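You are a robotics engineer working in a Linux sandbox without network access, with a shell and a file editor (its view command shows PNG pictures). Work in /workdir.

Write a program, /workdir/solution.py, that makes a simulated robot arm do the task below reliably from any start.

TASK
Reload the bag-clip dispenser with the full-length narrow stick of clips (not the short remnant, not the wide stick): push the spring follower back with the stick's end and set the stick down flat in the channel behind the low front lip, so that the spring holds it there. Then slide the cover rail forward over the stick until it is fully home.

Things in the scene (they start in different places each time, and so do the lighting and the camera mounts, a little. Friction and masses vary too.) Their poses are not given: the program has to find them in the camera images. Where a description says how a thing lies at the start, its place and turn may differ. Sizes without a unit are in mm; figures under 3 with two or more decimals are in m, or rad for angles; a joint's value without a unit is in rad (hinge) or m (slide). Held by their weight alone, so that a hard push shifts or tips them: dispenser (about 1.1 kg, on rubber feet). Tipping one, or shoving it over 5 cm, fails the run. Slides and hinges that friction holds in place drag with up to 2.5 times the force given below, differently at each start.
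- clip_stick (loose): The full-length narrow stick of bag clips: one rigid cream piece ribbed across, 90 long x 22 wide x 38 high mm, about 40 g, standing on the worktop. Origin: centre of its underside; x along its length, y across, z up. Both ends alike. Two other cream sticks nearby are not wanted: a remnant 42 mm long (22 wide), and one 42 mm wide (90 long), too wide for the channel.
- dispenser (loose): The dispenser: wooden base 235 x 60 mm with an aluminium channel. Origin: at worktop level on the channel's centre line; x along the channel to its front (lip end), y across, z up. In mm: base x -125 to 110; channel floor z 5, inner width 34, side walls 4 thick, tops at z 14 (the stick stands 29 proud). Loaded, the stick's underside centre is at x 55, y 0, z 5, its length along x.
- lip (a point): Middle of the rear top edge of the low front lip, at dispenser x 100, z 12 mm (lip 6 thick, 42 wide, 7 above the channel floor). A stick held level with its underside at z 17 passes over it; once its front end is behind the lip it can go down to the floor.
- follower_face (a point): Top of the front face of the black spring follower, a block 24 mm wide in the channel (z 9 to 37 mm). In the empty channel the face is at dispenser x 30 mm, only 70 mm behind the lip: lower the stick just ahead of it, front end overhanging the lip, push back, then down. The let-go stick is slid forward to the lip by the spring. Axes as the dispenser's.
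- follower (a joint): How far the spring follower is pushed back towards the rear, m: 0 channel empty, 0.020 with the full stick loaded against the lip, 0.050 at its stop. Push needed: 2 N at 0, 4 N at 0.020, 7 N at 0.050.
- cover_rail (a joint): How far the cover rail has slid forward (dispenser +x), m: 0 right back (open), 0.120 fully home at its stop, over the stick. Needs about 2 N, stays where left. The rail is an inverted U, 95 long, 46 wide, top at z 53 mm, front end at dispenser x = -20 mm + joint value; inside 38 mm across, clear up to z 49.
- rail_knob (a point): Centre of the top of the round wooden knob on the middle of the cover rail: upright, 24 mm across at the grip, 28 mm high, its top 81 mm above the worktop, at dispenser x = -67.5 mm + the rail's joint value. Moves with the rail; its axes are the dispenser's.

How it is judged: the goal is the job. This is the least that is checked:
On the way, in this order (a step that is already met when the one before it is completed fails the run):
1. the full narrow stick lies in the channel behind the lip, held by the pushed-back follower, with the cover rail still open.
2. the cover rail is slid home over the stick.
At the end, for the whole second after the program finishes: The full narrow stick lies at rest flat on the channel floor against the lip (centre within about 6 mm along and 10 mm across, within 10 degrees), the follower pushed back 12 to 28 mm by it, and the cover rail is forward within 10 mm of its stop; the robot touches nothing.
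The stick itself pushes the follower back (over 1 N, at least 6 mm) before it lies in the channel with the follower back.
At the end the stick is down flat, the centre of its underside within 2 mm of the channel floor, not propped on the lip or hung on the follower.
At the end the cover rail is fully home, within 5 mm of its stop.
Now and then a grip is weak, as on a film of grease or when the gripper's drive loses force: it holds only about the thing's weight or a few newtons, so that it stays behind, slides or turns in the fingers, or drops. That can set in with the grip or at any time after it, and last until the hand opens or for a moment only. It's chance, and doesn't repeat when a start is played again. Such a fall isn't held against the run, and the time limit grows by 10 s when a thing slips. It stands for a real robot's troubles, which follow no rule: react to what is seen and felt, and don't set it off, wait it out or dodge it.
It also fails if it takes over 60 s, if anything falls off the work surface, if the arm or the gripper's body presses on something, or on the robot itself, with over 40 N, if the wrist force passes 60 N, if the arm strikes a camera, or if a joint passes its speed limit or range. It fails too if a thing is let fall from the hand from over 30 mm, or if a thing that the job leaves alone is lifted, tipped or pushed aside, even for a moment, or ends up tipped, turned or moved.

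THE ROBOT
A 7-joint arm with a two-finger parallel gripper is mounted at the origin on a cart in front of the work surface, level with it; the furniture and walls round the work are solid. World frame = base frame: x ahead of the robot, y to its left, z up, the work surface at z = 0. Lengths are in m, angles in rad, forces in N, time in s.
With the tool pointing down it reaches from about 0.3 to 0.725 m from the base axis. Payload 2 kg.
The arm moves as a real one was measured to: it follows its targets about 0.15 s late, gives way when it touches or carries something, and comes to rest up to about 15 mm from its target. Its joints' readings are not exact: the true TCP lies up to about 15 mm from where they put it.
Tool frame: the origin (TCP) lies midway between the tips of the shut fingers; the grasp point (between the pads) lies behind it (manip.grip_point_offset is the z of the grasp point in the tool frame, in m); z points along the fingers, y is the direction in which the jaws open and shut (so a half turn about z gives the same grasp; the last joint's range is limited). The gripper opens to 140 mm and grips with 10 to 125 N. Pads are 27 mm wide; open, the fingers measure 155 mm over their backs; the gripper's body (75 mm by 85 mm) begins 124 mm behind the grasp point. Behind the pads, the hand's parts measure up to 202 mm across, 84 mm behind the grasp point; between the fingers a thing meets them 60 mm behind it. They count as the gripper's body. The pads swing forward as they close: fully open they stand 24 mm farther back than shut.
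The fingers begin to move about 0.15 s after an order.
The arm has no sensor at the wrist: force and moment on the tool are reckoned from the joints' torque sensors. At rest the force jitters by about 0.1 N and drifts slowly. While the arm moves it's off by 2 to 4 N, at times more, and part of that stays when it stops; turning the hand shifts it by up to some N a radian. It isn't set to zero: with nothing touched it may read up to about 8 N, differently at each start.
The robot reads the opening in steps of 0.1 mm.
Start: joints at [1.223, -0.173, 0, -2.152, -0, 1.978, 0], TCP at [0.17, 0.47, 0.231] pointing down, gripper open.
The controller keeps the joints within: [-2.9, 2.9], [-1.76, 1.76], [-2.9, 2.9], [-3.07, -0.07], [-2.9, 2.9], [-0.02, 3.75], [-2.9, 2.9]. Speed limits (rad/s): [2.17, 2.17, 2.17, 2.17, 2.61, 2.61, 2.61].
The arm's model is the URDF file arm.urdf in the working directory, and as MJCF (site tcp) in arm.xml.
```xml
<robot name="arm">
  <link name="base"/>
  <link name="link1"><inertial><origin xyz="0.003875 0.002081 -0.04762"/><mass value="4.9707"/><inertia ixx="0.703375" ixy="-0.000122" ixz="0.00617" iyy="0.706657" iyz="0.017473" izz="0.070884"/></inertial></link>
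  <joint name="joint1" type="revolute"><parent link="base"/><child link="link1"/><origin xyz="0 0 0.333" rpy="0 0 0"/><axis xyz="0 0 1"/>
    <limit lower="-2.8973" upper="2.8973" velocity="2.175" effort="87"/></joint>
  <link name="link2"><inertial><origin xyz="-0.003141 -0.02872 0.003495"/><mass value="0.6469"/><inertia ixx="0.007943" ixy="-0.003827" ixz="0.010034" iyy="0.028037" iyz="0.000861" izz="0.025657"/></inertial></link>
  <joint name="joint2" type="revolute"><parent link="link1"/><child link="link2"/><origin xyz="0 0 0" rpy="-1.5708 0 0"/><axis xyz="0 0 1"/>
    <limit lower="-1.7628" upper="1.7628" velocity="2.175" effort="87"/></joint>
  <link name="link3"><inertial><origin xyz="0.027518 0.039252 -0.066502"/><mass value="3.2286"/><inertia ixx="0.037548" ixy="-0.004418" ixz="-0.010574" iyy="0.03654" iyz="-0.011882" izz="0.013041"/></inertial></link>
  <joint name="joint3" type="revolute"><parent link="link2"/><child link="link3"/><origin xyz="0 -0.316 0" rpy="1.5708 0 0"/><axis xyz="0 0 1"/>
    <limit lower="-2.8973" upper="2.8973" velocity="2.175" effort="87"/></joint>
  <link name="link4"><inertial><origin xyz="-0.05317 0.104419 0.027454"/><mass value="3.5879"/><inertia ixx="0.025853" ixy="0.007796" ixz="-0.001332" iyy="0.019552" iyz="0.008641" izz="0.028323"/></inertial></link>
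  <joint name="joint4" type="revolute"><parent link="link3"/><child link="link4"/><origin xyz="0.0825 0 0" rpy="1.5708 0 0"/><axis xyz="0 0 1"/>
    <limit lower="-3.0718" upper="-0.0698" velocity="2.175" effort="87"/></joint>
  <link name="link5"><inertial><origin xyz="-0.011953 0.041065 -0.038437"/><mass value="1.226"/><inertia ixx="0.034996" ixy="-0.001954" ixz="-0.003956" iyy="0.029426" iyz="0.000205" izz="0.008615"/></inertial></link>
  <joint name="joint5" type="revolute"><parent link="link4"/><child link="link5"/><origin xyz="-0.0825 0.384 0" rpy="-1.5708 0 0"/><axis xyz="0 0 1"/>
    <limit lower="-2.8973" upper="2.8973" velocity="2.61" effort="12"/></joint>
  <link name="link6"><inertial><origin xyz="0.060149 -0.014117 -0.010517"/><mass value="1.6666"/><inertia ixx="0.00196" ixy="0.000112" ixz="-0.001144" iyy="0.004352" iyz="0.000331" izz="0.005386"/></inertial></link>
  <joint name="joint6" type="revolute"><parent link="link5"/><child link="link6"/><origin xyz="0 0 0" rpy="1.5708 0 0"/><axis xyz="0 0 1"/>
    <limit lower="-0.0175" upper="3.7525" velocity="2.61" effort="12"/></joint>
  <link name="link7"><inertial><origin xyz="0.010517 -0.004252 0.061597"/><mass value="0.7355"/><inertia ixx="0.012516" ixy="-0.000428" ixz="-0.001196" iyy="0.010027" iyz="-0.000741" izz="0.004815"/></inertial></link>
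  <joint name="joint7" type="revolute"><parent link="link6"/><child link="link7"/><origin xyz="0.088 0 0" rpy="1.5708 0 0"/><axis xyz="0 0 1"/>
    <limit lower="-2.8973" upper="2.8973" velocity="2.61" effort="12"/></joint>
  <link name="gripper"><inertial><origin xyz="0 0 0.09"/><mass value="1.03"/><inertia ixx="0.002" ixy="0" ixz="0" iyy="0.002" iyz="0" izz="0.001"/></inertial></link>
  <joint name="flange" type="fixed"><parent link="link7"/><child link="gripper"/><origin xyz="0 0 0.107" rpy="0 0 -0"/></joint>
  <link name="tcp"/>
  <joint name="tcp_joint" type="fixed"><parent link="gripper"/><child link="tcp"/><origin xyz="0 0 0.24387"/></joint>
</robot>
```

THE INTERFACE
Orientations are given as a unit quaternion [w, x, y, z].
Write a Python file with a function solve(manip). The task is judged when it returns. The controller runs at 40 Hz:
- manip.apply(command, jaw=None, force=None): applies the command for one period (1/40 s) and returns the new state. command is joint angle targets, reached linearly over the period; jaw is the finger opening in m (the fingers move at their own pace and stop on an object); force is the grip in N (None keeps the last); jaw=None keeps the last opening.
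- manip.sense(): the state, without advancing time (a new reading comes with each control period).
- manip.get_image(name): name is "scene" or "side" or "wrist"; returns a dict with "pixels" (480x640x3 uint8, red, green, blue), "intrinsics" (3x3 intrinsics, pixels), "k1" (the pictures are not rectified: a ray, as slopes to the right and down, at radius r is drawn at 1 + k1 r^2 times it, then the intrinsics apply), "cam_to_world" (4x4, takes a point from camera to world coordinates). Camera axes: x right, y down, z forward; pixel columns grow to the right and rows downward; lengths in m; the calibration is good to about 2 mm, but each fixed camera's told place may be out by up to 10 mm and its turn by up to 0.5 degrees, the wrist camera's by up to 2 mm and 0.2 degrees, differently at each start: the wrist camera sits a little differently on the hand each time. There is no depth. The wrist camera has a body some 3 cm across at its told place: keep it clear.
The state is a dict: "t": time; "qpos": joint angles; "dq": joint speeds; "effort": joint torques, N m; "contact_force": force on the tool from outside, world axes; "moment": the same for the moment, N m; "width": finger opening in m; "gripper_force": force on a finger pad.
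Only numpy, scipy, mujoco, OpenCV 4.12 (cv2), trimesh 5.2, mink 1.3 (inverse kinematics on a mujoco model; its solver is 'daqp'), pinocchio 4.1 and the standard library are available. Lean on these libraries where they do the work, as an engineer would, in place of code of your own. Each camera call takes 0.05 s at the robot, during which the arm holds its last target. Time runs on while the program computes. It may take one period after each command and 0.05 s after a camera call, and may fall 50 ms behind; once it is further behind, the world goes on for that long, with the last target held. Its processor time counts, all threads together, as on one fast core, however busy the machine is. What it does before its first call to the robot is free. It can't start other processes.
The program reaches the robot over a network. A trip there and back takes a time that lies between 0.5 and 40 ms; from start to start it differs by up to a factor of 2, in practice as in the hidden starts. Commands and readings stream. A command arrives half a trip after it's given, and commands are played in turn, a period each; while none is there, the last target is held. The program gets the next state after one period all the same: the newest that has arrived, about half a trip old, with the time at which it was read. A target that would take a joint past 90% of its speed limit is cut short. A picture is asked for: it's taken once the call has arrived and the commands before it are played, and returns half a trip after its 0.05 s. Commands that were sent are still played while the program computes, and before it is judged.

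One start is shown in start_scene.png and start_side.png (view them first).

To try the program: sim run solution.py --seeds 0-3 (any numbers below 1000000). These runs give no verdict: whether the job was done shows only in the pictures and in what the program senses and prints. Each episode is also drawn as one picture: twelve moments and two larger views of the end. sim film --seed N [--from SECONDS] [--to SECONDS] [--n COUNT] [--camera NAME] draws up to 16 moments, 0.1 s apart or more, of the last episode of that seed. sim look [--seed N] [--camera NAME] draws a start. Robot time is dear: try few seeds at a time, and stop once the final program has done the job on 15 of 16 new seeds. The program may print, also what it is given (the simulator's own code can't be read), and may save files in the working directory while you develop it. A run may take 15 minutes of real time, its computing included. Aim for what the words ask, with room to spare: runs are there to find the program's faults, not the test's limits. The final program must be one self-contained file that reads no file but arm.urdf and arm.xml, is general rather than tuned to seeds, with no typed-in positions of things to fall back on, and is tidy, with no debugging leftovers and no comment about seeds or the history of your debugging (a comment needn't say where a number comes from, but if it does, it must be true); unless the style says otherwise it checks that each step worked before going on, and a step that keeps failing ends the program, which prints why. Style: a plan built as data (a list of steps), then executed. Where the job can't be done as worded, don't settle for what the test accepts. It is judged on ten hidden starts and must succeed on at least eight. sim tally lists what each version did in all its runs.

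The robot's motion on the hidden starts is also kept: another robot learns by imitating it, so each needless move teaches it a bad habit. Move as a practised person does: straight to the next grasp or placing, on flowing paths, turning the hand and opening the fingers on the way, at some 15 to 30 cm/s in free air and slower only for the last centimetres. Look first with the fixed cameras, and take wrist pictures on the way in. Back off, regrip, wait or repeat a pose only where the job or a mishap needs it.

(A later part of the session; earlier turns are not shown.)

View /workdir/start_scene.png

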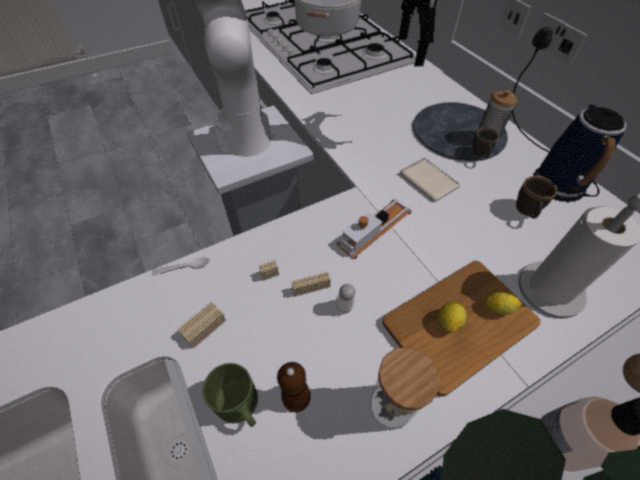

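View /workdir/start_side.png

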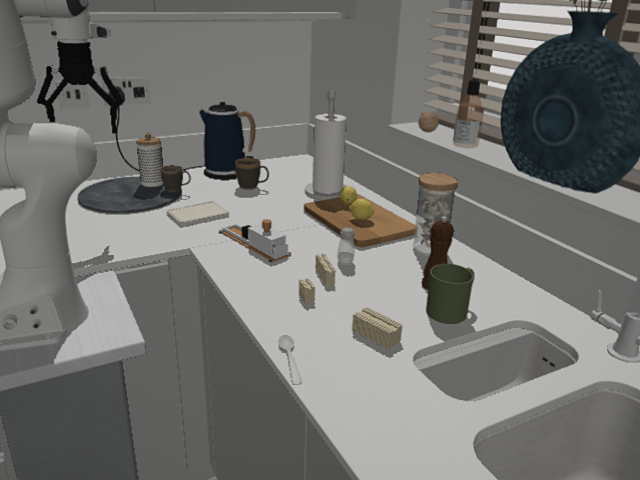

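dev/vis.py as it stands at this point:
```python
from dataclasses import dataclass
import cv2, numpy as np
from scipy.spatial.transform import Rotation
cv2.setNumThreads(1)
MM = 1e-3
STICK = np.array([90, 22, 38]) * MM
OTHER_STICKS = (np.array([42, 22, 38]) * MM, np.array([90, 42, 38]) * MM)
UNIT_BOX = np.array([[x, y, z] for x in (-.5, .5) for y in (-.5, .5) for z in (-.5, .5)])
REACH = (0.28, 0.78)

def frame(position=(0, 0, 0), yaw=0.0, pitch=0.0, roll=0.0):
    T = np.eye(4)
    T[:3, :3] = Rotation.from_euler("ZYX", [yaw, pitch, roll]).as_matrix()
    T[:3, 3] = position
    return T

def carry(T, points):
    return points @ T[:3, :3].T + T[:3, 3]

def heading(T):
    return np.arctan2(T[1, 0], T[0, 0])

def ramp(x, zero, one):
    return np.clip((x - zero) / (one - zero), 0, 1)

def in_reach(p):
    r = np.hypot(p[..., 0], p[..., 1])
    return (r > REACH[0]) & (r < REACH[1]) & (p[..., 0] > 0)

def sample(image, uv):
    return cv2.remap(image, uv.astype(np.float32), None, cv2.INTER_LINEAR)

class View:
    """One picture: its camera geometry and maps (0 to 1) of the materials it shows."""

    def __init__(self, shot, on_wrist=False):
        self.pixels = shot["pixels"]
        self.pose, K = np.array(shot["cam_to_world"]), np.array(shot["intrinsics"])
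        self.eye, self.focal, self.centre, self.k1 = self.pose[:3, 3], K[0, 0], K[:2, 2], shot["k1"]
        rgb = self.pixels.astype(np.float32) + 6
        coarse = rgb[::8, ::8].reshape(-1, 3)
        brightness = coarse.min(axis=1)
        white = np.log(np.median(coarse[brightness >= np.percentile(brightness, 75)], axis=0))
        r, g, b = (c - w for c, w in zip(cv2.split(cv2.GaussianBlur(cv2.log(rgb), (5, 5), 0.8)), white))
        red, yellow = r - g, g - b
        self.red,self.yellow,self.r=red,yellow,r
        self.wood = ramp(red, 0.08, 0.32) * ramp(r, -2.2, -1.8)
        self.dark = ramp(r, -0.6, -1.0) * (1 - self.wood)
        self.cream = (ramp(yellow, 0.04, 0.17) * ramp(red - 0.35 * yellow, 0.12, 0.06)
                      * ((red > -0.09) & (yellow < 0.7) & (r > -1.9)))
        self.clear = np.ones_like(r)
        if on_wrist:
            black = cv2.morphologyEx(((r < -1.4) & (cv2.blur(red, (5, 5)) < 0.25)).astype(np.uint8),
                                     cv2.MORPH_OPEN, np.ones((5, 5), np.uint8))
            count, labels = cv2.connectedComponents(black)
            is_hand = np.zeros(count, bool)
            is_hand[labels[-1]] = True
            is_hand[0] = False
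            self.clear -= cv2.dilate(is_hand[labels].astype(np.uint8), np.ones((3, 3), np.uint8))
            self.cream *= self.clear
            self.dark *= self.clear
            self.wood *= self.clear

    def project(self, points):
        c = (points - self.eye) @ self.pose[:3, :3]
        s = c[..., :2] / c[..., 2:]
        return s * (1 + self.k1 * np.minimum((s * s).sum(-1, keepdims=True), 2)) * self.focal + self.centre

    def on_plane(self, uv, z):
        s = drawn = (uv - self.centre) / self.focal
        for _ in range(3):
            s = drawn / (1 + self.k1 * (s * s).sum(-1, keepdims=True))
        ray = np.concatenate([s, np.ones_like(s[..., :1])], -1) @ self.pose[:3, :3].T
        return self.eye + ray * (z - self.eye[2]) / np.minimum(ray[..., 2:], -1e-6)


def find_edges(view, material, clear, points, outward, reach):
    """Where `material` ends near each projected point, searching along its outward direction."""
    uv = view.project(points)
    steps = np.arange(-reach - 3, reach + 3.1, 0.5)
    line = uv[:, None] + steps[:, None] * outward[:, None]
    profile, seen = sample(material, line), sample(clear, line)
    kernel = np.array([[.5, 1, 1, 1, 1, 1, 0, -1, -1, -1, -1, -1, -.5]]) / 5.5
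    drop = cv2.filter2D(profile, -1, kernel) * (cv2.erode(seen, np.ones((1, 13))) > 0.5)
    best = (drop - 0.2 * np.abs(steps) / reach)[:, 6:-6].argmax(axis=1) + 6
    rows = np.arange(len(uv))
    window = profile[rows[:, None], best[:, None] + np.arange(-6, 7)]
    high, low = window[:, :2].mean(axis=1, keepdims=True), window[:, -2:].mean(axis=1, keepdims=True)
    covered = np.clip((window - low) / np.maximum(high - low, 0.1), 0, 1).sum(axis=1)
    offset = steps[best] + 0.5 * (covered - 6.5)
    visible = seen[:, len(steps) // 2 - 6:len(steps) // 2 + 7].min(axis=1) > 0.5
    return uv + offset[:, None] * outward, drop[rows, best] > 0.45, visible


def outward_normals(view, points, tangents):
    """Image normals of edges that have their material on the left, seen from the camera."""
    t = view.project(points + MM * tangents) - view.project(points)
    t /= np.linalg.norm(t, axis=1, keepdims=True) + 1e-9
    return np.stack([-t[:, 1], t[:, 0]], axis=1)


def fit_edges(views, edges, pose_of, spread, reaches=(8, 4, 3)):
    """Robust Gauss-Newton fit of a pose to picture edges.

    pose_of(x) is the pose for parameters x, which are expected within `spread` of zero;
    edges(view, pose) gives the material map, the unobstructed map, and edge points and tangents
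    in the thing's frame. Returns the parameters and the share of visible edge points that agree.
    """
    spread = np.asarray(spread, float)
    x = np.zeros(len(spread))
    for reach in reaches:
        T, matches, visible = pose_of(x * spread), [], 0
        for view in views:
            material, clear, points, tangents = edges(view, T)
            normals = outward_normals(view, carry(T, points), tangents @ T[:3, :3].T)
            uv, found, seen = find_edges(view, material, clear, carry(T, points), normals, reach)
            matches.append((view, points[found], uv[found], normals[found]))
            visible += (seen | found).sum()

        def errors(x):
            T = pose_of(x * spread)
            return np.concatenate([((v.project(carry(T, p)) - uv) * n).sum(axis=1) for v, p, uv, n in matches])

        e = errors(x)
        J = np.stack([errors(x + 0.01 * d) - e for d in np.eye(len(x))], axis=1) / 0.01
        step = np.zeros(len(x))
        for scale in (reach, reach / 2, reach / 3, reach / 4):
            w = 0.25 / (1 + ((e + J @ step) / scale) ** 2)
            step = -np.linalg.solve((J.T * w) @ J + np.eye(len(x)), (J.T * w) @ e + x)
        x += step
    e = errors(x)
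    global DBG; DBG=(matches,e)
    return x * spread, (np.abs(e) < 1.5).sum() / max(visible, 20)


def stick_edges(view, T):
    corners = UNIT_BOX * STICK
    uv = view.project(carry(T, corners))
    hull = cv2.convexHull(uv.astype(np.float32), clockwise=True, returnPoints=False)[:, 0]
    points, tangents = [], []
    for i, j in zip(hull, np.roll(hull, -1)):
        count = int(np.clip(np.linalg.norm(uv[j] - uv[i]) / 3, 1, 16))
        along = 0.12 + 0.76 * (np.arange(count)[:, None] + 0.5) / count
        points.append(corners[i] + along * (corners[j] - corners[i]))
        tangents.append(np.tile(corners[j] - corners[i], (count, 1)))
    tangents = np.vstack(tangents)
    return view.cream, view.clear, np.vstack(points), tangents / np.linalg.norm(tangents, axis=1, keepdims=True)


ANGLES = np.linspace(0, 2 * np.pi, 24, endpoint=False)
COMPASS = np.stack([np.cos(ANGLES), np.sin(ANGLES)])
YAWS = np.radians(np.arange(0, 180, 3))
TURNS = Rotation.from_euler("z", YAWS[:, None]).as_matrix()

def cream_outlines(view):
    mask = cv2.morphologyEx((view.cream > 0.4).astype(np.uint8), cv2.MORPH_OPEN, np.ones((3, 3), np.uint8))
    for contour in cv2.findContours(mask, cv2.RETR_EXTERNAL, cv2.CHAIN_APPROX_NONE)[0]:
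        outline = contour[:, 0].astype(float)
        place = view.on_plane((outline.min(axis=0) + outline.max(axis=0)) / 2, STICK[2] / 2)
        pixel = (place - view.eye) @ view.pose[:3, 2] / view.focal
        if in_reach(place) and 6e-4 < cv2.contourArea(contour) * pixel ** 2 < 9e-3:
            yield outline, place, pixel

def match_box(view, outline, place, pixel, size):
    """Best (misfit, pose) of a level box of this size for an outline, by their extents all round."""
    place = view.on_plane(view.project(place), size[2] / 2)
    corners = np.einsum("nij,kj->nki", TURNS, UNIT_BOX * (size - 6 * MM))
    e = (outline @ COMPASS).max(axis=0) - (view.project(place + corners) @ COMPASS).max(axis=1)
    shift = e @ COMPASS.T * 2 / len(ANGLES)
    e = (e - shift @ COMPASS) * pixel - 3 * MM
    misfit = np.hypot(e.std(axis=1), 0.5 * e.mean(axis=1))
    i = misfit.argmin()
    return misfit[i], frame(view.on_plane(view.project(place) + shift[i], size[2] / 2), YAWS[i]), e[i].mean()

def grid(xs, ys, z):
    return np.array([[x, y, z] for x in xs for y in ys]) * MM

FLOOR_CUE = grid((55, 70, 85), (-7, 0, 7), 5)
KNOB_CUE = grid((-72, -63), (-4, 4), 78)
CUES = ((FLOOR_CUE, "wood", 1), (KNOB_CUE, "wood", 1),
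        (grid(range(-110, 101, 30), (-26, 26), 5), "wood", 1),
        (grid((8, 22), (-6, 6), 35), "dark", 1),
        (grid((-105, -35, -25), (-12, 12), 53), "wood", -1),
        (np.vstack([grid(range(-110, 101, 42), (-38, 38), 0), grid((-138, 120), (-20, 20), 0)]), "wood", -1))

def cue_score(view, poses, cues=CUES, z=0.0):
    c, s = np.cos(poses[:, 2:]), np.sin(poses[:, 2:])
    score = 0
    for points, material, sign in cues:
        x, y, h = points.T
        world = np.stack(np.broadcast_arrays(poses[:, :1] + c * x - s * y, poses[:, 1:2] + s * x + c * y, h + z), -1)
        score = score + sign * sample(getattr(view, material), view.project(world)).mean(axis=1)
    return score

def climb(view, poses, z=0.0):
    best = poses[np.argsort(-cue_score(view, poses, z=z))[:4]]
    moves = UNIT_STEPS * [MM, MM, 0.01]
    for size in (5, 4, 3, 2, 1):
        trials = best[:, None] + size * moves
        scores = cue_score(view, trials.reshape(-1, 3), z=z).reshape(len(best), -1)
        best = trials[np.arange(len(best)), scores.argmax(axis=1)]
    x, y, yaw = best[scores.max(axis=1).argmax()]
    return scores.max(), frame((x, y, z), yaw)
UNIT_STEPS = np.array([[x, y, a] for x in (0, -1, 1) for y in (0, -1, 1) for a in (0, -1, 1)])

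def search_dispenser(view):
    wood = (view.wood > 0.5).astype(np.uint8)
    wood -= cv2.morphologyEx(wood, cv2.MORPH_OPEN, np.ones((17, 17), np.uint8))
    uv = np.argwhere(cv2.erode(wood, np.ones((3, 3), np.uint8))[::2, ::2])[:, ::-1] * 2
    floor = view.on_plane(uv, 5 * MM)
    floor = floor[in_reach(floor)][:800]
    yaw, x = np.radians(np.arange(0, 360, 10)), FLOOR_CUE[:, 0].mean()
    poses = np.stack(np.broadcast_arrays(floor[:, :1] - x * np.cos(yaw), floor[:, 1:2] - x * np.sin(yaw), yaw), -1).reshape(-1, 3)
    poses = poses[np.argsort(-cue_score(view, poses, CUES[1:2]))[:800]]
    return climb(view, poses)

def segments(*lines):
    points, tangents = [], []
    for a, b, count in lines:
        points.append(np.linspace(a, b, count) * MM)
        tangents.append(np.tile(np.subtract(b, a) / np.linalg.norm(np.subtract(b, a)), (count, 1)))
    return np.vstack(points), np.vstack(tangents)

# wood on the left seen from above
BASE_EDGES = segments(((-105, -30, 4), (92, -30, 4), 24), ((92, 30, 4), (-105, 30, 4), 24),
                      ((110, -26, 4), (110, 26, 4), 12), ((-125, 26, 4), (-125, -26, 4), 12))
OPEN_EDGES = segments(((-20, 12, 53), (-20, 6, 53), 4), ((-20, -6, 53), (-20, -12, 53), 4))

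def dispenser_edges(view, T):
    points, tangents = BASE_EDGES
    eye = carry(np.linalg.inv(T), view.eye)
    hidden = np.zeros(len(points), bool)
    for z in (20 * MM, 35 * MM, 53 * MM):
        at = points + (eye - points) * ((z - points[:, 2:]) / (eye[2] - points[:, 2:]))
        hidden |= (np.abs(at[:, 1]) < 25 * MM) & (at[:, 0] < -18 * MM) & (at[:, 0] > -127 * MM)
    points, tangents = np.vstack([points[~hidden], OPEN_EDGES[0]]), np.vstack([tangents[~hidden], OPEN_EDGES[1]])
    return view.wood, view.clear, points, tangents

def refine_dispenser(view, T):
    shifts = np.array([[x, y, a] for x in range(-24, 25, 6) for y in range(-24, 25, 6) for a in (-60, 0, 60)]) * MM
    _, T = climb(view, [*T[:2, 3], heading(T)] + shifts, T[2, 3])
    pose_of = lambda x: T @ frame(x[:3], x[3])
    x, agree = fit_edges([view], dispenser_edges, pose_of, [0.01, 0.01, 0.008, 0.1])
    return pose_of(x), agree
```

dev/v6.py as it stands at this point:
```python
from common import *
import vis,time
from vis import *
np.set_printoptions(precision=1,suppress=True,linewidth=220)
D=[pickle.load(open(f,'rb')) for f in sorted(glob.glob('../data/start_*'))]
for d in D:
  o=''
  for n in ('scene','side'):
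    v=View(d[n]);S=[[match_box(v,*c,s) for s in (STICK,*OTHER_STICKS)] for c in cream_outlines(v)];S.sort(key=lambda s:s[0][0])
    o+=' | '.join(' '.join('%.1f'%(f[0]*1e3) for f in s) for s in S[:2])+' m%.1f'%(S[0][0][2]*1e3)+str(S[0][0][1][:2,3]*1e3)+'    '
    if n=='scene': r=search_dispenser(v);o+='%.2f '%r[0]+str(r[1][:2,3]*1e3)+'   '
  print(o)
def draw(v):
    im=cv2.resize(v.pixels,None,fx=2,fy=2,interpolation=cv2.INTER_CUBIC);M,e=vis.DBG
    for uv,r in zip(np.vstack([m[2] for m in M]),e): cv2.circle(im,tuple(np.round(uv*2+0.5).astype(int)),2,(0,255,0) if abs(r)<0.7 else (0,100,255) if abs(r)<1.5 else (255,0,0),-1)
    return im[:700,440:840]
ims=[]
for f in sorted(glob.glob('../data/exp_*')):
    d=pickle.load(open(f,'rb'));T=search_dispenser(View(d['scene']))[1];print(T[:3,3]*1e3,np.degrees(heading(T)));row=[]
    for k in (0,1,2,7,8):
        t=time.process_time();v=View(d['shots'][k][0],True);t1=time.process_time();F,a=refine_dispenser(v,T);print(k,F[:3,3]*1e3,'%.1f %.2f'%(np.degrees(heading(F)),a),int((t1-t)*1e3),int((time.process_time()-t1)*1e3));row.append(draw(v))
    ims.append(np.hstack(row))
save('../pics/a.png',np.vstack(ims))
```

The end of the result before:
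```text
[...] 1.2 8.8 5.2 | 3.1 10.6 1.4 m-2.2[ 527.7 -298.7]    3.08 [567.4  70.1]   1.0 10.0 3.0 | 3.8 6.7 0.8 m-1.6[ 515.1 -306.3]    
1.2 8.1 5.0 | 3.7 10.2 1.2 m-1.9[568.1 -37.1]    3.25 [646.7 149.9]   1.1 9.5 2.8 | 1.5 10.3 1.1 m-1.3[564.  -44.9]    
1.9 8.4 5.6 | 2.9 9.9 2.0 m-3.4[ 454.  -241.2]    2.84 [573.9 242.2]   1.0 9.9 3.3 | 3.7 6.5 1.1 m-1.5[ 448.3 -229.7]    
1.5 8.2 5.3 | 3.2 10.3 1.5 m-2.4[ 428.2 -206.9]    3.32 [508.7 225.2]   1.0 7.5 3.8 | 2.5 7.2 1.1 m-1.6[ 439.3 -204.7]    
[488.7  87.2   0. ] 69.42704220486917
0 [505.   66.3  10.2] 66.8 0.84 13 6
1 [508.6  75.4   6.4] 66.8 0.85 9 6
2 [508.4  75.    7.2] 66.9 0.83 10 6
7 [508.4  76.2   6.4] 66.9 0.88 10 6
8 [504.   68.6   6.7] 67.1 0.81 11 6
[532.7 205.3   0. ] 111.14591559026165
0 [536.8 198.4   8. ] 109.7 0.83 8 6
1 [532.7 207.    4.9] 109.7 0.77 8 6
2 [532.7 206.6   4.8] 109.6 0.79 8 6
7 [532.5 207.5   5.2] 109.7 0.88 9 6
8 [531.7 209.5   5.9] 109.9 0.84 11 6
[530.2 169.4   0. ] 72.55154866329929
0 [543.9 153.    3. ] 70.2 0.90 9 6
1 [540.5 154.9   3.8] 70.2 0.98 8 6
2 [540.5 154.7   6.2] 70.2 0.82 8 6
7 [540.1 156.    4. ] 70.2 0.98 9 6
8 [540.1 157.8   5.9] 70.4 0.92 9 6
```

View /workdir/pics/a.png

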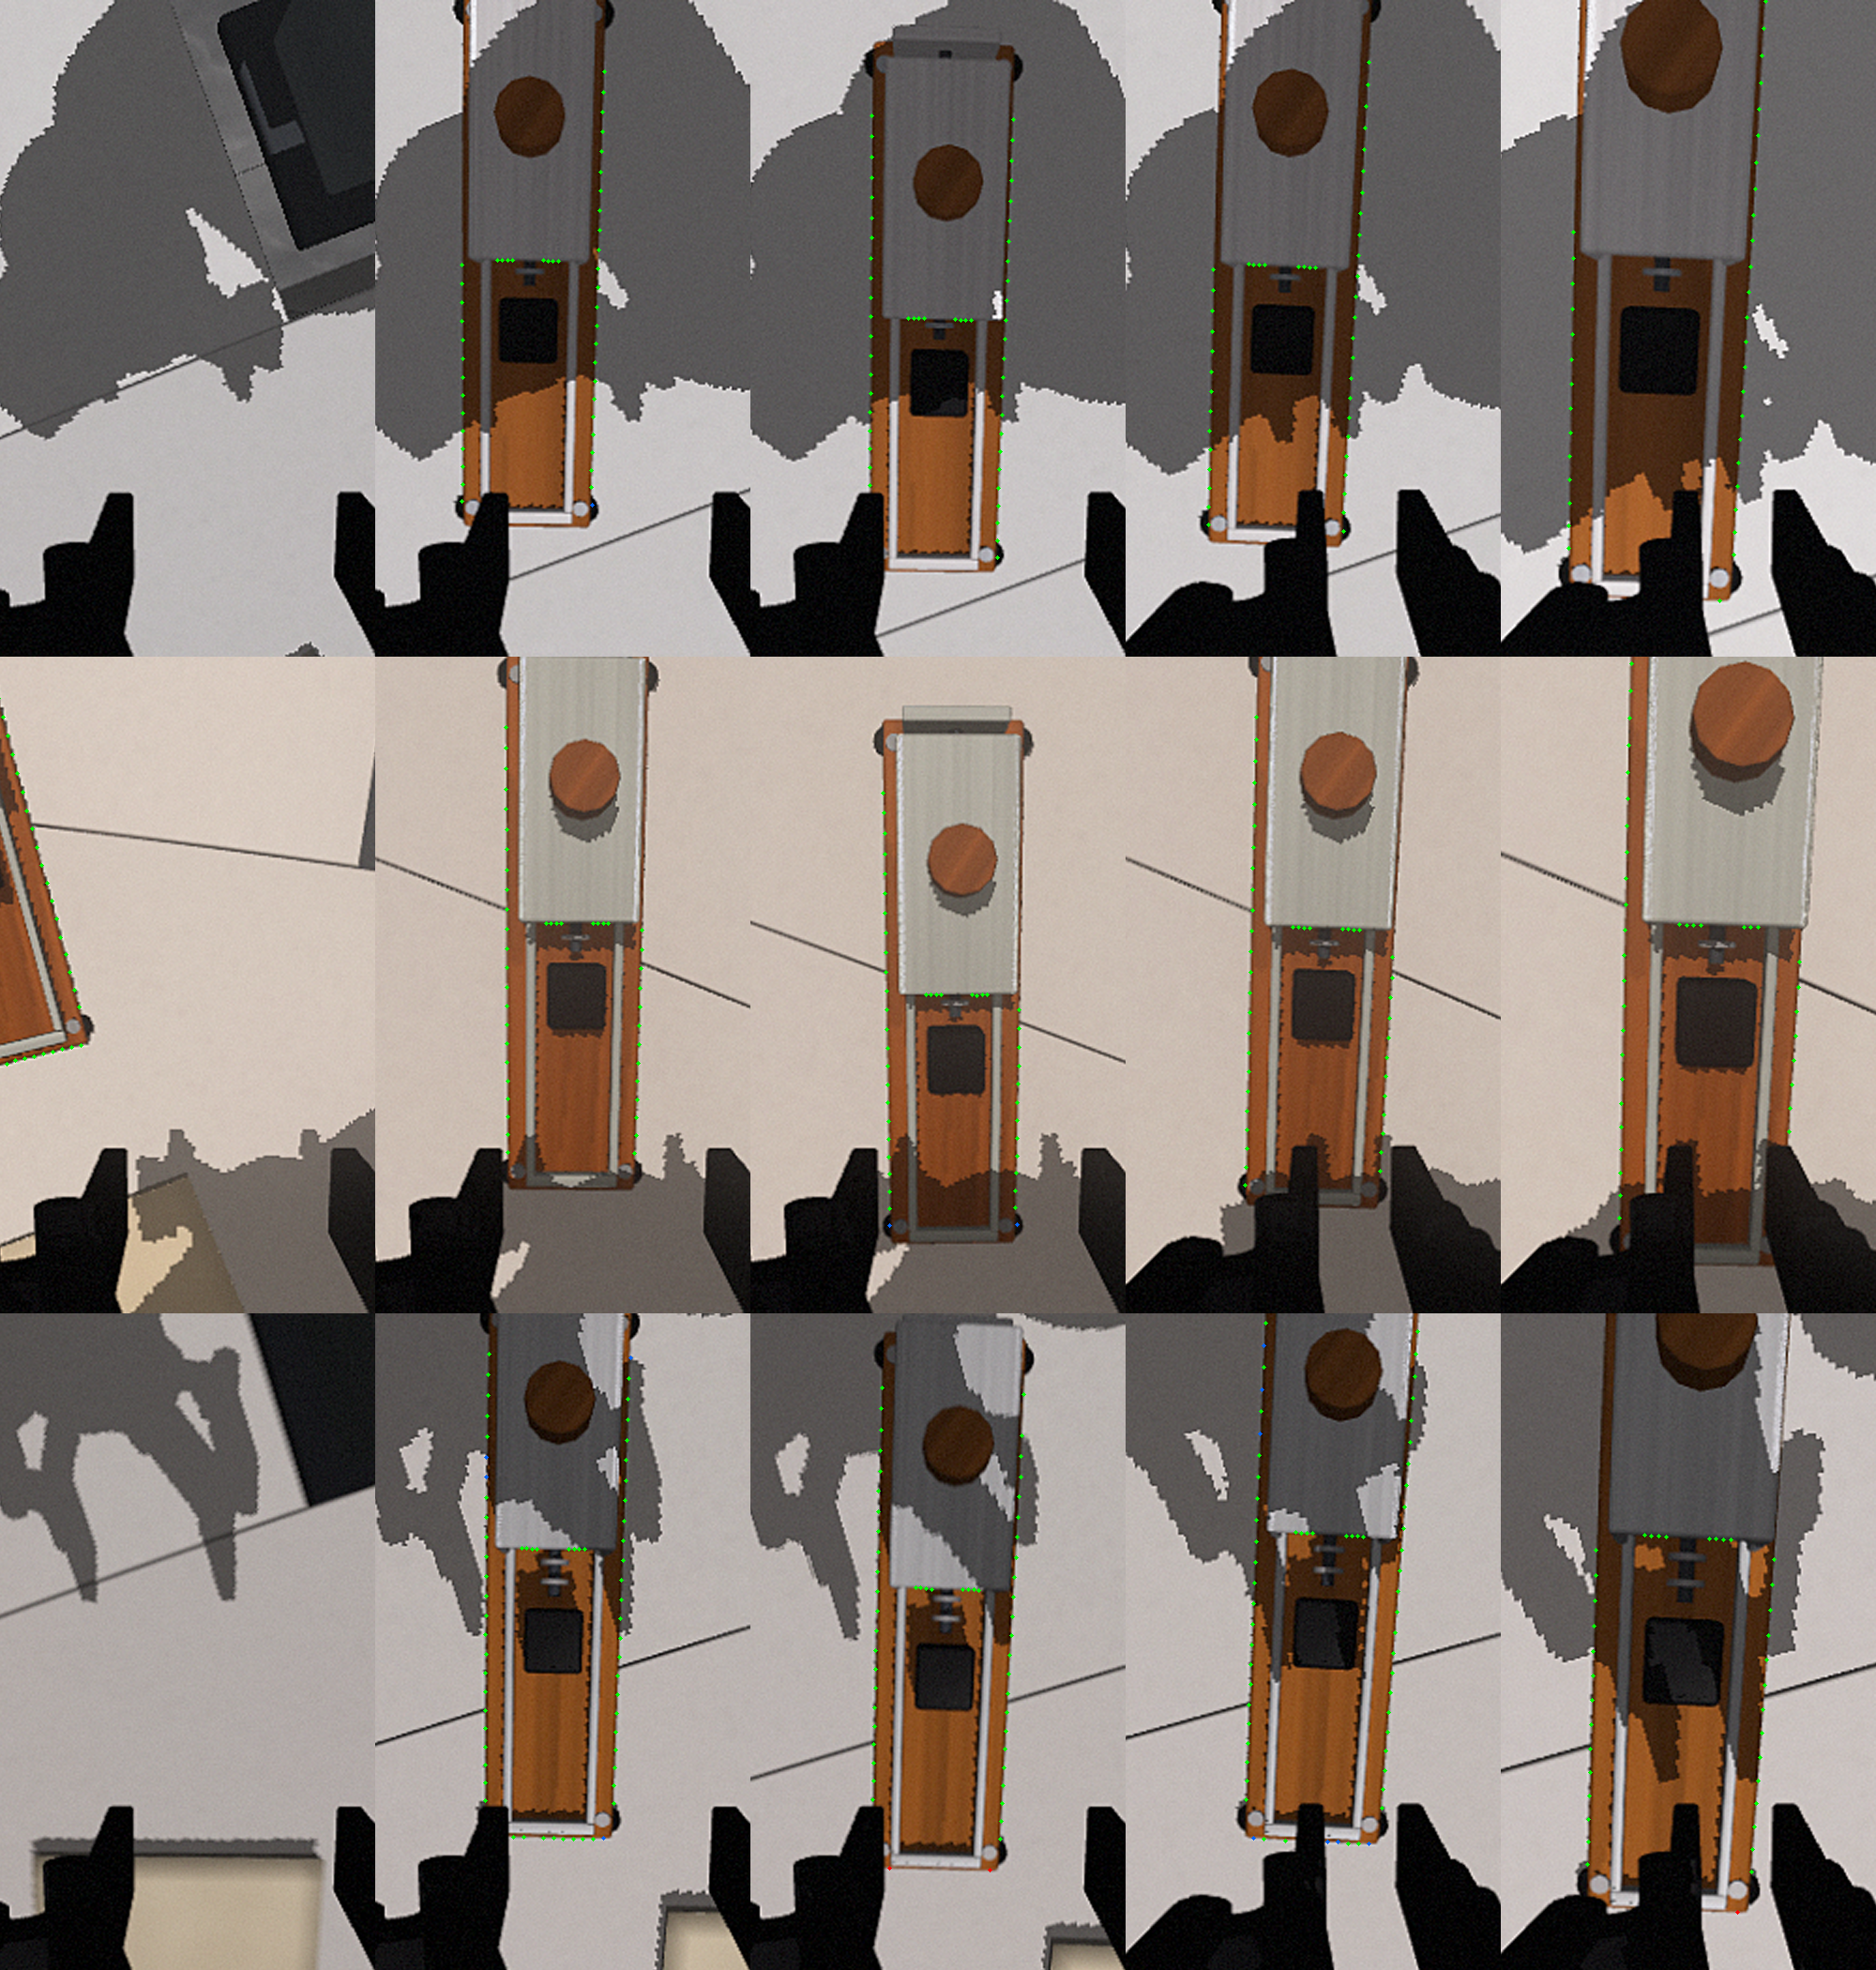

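```bash
cd /workdir/dev; python - <<'E'
s=open('vis.py').read()
s=s.replace('''        self.red,self.yellow,self.r=red,yellow,r
''','''        self.tint = cv2.transform(rgb, np.array([[1, -1, 0], [0, 1, -1]]) / np.exp(white))
''')
a=s.index('    window = profile[');b=s.index('    visible = seen[')
s=s[:a]+'''    tint = sample(view.tint, line[rows[:, None], best[:, None] + np.arange(-5, 6)])
    inside, outside = tint[:, :2].mean(axis=1, keepdims=True), tint[:, -2:].mean(axis=1, keepdims=True)
    covered = ((tint - outside) * (inside - outside)).sum(axis=2) / (((inside - outside) ** 2).sum(axis=2) + 1e-6)
    offset = steps[best] + 0.5 * (np.clip(covered, 0, 1).sum(axis=1) - 5.5)
'''+s[b:]
a=s.index('def fit_edges');b=s.index('def stick_edges')
s=s[:a]+'''def fit_edges(views, model, edges, spread, reaches=(8, 4, 3)):
    """Robust Gauss-Newton fit of a model's edges to the pictures.

    model(x, marks) gives the world points of edge marks for parameters x, which are expected within
    `spread` of zero; edges(view, x) gives the material map, the map of what is unobstructed, the
    marks in sight, and marks a little farther along each edge.
    Returns x, its standard errors, and the share of the marks in sight that agree with it.
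    """
    spread = np.asarray(spread, float)
    x = np.zeros(len(spread))
    for reach in reaches:
        matches, in_sight = [], 0
        for view in views:
            material, clear, marks, along = edges(view, x)
            uv = view.project(model(x, marks))
            tangent = view.project(model(x, along)) - uv
            outward = tangent[:, ::-1] * [-1, 1] / (np.linalg.norm(tangent, axis=1, keepdims=True) + 1e-9)
            uv, found, seen = find_edges(view, material, clear, uv, outward, reach)
            matches.append((view, marks[found], uv[found], outward[found]))
            in_sight += (seen | found).sum()

        def errors(x):
            return np.concatenate([((v.project(model(x, m)) - uv) * n).sum(axis=1) for v, m, uv, n in matches])

        e = errors(x)
        J = np.stack([errors(x + d) - e for d in np.diag(0.01 * spread)], axis=1) / 0.01
        step = np.zeros(len(x))
        for scale in (reach, reach / 2, reach / 3, reach / 4):
            weighted = J.T * 0.5 / (1 + ((e + J @ step) / scale) ** 2)
            covariance = np.linalg.inv(weighted @ J + np.eye(len(x)))
            step = -covariance @ (weighted @ e + x / spread)
        x = x + step * spread
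    global DBG; DBG=(matches,errors(x))
    return x, np.sqrt(np.diag(covariance)) * spread, (np.abs(errors(x)) < 1.5).sum() / max(in_sight, 20)


'''+s[b:]
s=s.replace('def find_edges(view, material, clear, points, outward, reach)','def find_edges(view, material, clear, uv, outward, reach)').replace('''    uv = view.project(points)
    steps''','    steps')
a=s.index('def segments');
s=s[:a]+'''def edge_marks(part, *lines):
    """Rows of (x, y, z, part) along each line (a, b, count), and the same a little farther on."""
    points = np.vstack([np.linspace(a, b, count) for a, b, count in lines])
    onward = np.vstack([np.tile(np.subtract(b, a) * 0.01, (count, 1)) for a, b, count in lines])
    return np.insert(np.stack([points, points + onward]) * MM, 3, part, axis=2)

BASE, RAIL, FOLLOWER = range(3)
KR,FR=14,2
RIM = [(-67.5 + KR * np.cos(a), KR * np.sin(a), 80) for a in np.linspace(0, 2 * np.pi, 25)]
WOOD_EDGES = np.concatenate([
    edge_marks(BASE, ((-105, -30, 4), (92, -30, 4), 24), ((92, 30, 4), (-105, 30, 4), 24),
               ((110, -26, 4), (110, 26, 4), 12), ((-125, 26, 4), (-125, -26, 4), 12),
               ((35, -17, 14), (92, -17, 14), 6), ((92, 17, 14), (35, 17, 14), 6)),
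    edge_marks(RAIL, ((-20, 12, 53), (-20, 6, 53), 4), ((-20, -6, 53), (-20, -12, 53), 4),
               *((a, b, 1) for a, b in zip(RIM, RIM[1:]))),
    edge_marks(FOLLOWER, ((30, 8, 36), (30, -8, 36), 8), ((FR, -9, 36), (FR, 9, 36), 8),((8,12,36),(26,12,36),6),((26,-12,36),(8,-12,36),6))], axis=1)
def refine_dispenser(view, T, free=False):
    shifts = np.array([[x, y, a] for x in range(-28, 29, 4) for y in range(-28, 29, 4) for a in (-50, 0, 50)]) * MM
    _, T = climb(view, [*T[:2, 3], heading(T)] + shifts, T[2, 3])
    def model(x, marks):
        p = marks[:, :3] + np.array([0, x[4], 0])[marks[:, 3:].astype(int)] * [1, 0, 0]
        if free:
            knob=marks[:,2]>0.07
            p[knob]+=(marks[knob,:3]-[-0.0675,0,0.08])*x[5]/0.014+[x[8],0,0]
            p[(marks[:,3]==2)&(marks[:,0]<0.005),0]+=x[6]
            p[(marks[:,3]==2)&(marks[:,0]>0.029),0]+=x[7]
        return carry(T @ frame(x[:3], x[3]), p)
    def edges(view, x):
        eye = carry(np.linalg.inv(T @ frame(x[:3], x[3])), view.eye)
        points=WOOD_EDGES[0,:,:3]
        hidden = np.zeros(len(points), bool)
        for z in (20 * MM, 35 * MM, 53 * MM):
            at = points + (eye - points) * ((z - points[:, 2:]) / (eye[2] - points[:, 2:]))
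            hidden |= (np.abs(at[:, 1]) < 25 * MM) & (at[:, 0] < -18 * MM+x[4]) & (at[:, 0] > -127 * MM)
        hidden&=WOOD_EDGES[0,:,3]!=RAIL
        return view.wood, view.clear, *WOOD_EDGES[:,~hidden]
    x,sd, agree = fit_edges([view], model, edges, [0.01, 0.01, 0.01, 0.1,0.01]+[0.005]*4*free,(12,8,4,3))
    return T @ frame(x[:3], x[3]), agree,x[4:],sd
'''
open('vis.py','w').write(s)
s=open('v6.py').read()
s=s.replace("for d in D:\n","for d in D[:0]:\n").replace("F,a=refine_dispenser(v,T)","F,a,x,sd=refine_dispenser(v,T,True)").replace("int((t1-t)*1e3)","x*1e3,sd*1e3,int((t1-t)*1e3)")
open('v6.py','w').write(s)
E
OMP_NUM_THREADS=1 python v6.py
```

View /workdir/pics/a.png

```text
[488.7  87.2   0. ] 69.42704220486917
0 [506.9  65.9   5.1] 66.9 0.73 [11.  -2.5  0.8  0.2 -3.3] [0.6 1.  2.8 4.2 2.  0.8 1.  0.8 1.9] 15 11
1 [505.2  68.   -0.3] 66.6 0.95 [ 8.1 -1.   0.2 -1.  -0.4] [0.9 0.2 2.5 3.1 1.1 0.3 1.  0.8 0.7] 12 11
2 [501.1  58.8   1.3] 66.7 0.88 [18.1 -1.4  8.6  8.7 -0.2] [0.9 0.2 2.3 3.  1.  0.3 0.9 0.8 0.6] 10 12
7 [505.   69.    0.5] 66.7 0.93 [ 7.8 -1.  -0.1 -1.3 -0.3] [1.  0.2 2.3 3.  1.1 0.3 1.  0.9 0.7] 10 11
8 [501.1  63.    0.5] 66.8 0.81 [16.6 -1.   8.6  7.7  0.4] [0.9 0.2 1.8 3.1 1.  0.3 1.  0.9 0.7] 10 11
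[532.7 205.3   0. ] 111.14591559026165
0 [537.8 198.6   3.9] 109.7 0.67 [13.9 -4.5  1.4  2.7 -1.1] [0.4 0.6 3.  4.6 1.4 1.4 1.  0.9 1.9] 10 12
1 [534.9 199.4   3.5] 109.3 0.93 [ 7.5 -2.2  0.9  0.2 -0.9] [1.  0.2 2.4 3.  1.1 0.2 1.1 1.  0.6] 12 16
2 [537.9 190.9   2.3] 109.3 0.94 [16.5 -2.1  8.   9.3 -0.5] [1.  0.2 2.5 3.1 1.  0.2 0.9 0.8 0.6] 11 12
7 [537.6 192.    2.6] 109.3 0.93 [15.9 -2.2  9.2  8.8 -1.1] [1.  0.2 2.2 3.  1.1 0.2 1.  0.9 0.6] 10 11
8 [536.8 193.7   4. ] 109.3 0.88 [16.4 -2.2  9.4  9.  -1.2] [0.9 0.1 1.7 2.8 1.  0.2 0.9 0.8 0.6] 10 11
[530.2 169.4   0. ] 72.55154866329929
0 [543.5 144.7  -4.2] 70.1 0.76 [ 7.2 -1.8  8.   6.8 -2.4] [0.7 0.9 2.6 3.4 1.3 0.4 1.  0.8 1. ] 9 11
1 [537.4 146.7   0.2] 70.1 0.89 [ 8.9 -0.8  9.4  8.  -0. ] [0.7 0.2 2.1 2.7 0.9 0.3 0.8 0.7 0.6] 9 12
2 [537.  146.2   0.3] 69.9 0.88 [ 9.1 -1.3  8.5  8.  -0.4] [0.8 0.2 2.1 2.8 0.9 0.3 0.9 0.7 0.6] 10 12
7 [539.8 155.7   2.4] 70.2 0.92 [ 0.6 -1.   0.9 -0.5  0.1] [0.7 0.1 1.8 2.5 0.9 0.3 0.8 0.7 0.6] 10 12
8 [536.9 150.3   2.6] 70.1 0.82 [ 8.  -2.5  8.3  7.1  3.4] [1.3 0.1 1.6 2.7 1.4 0.4 1.3 1.3 0.7] 10 12
```

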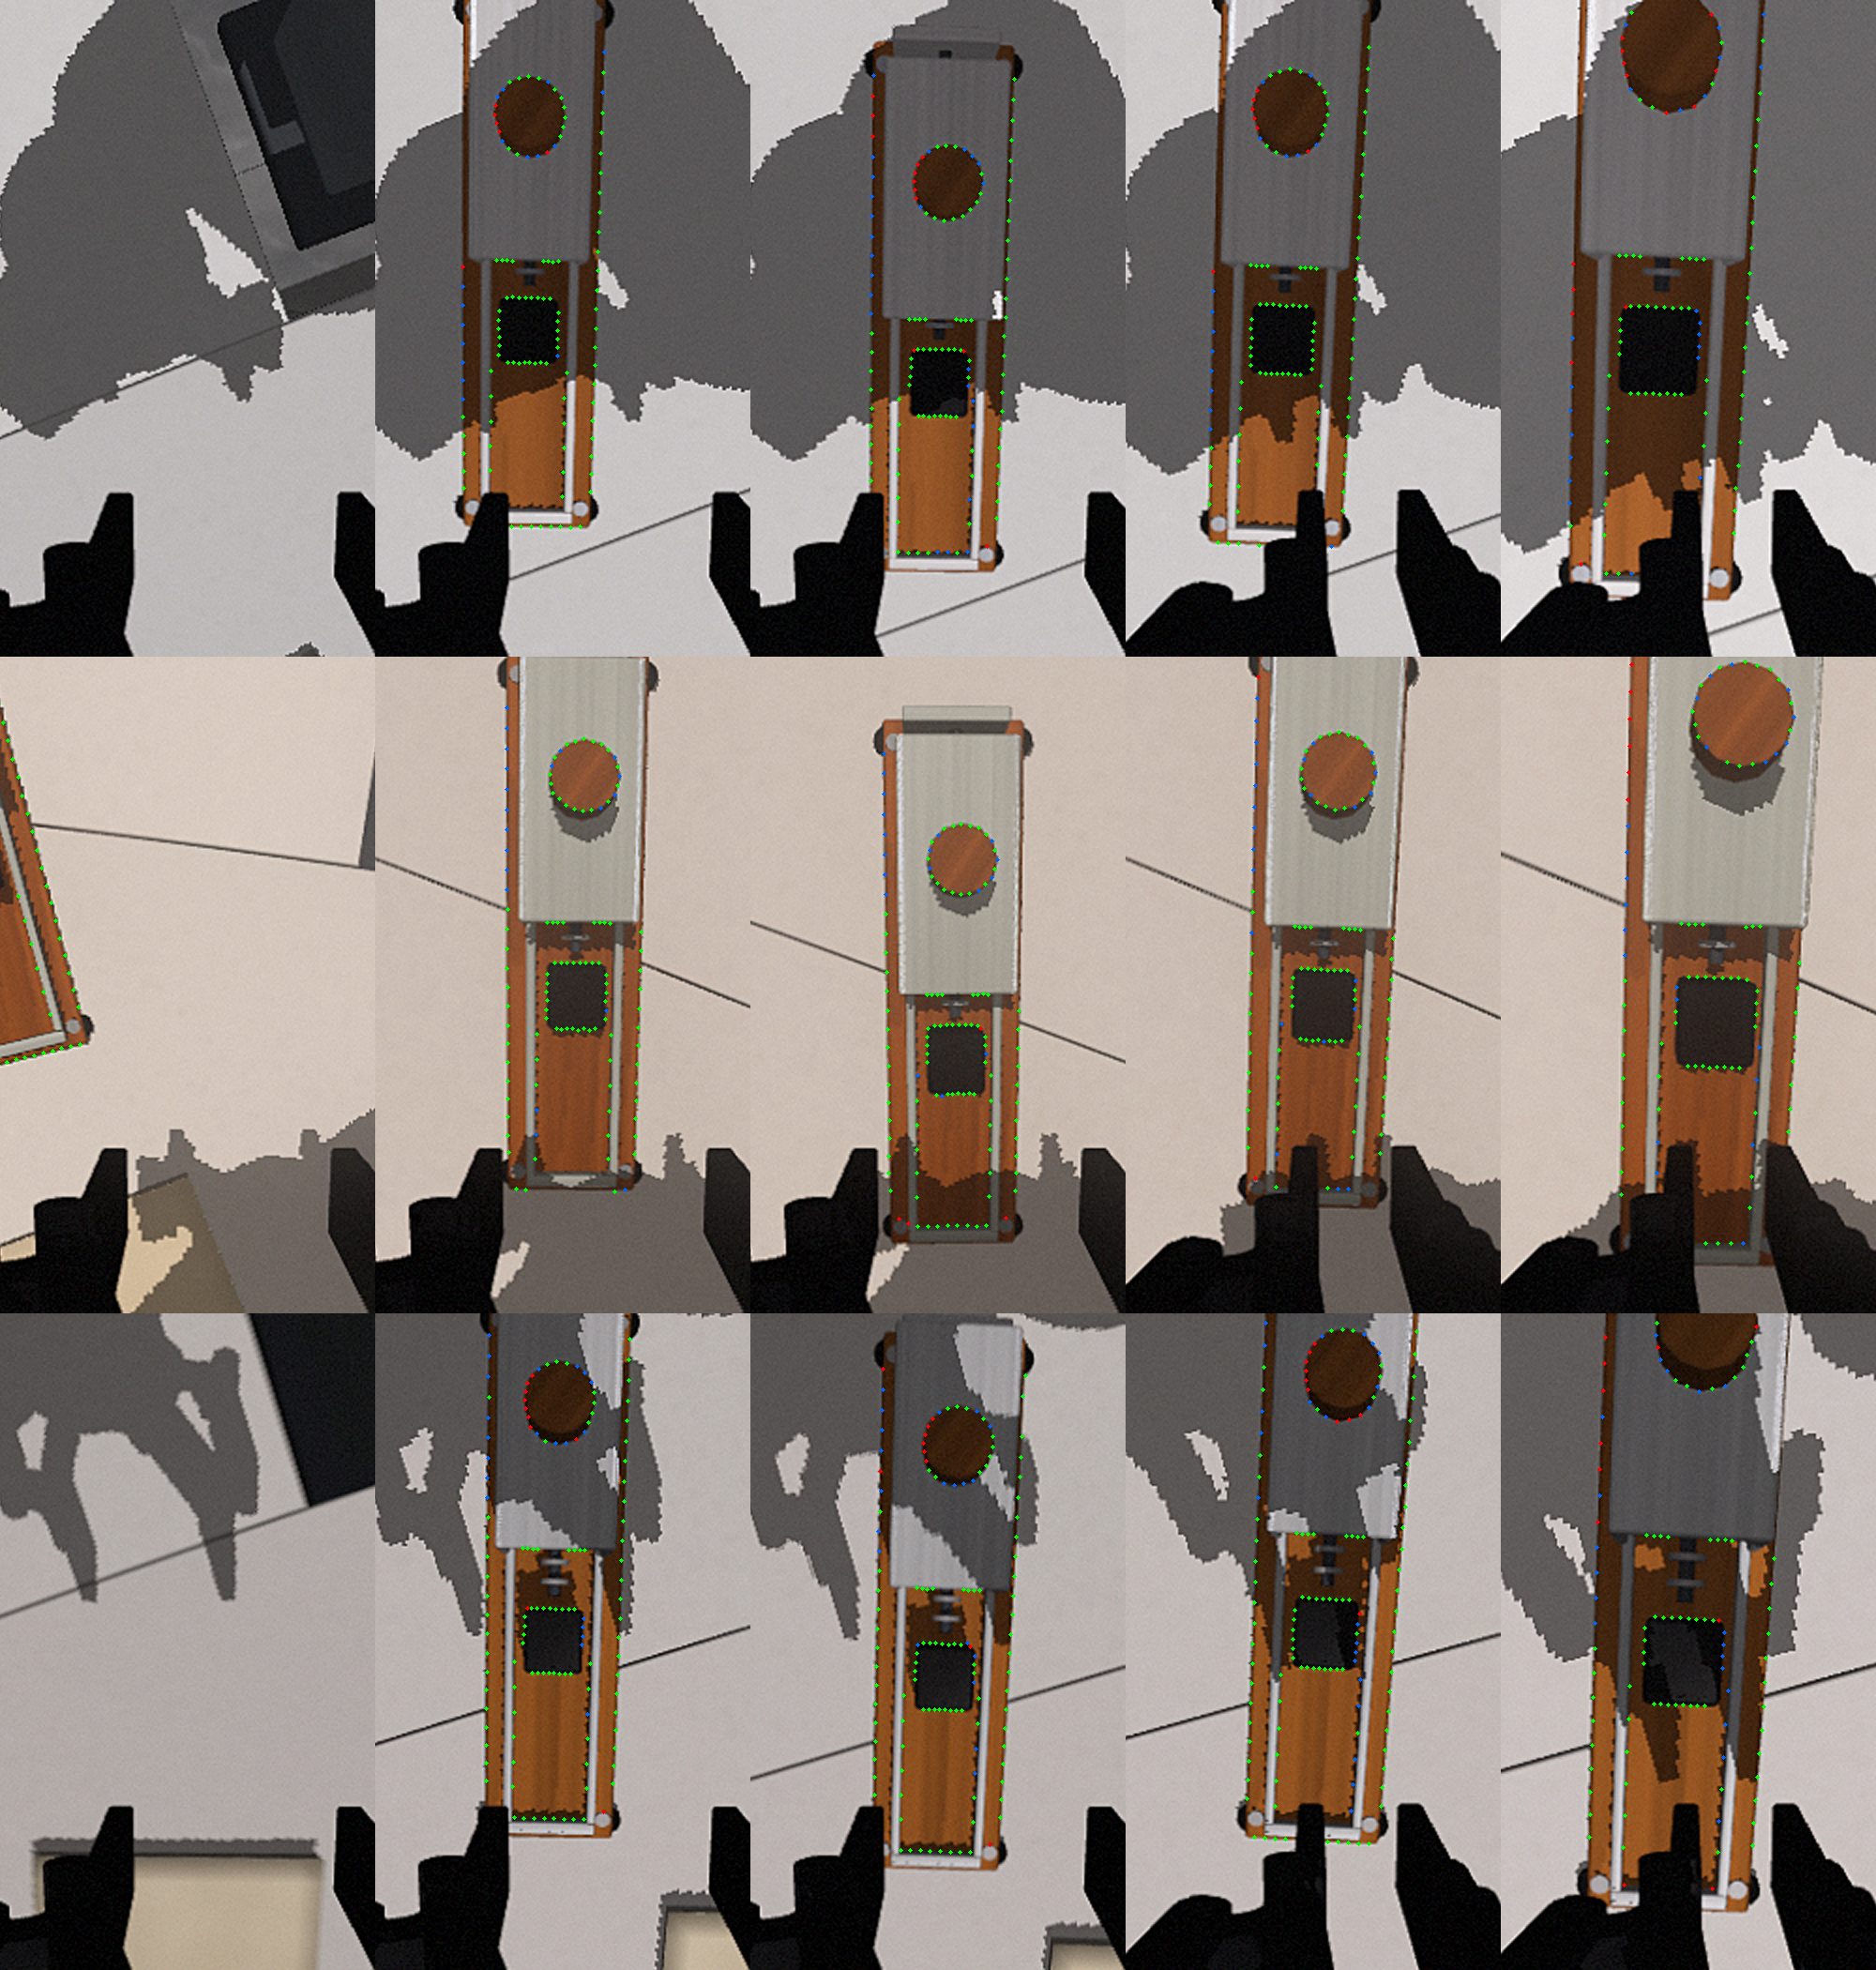

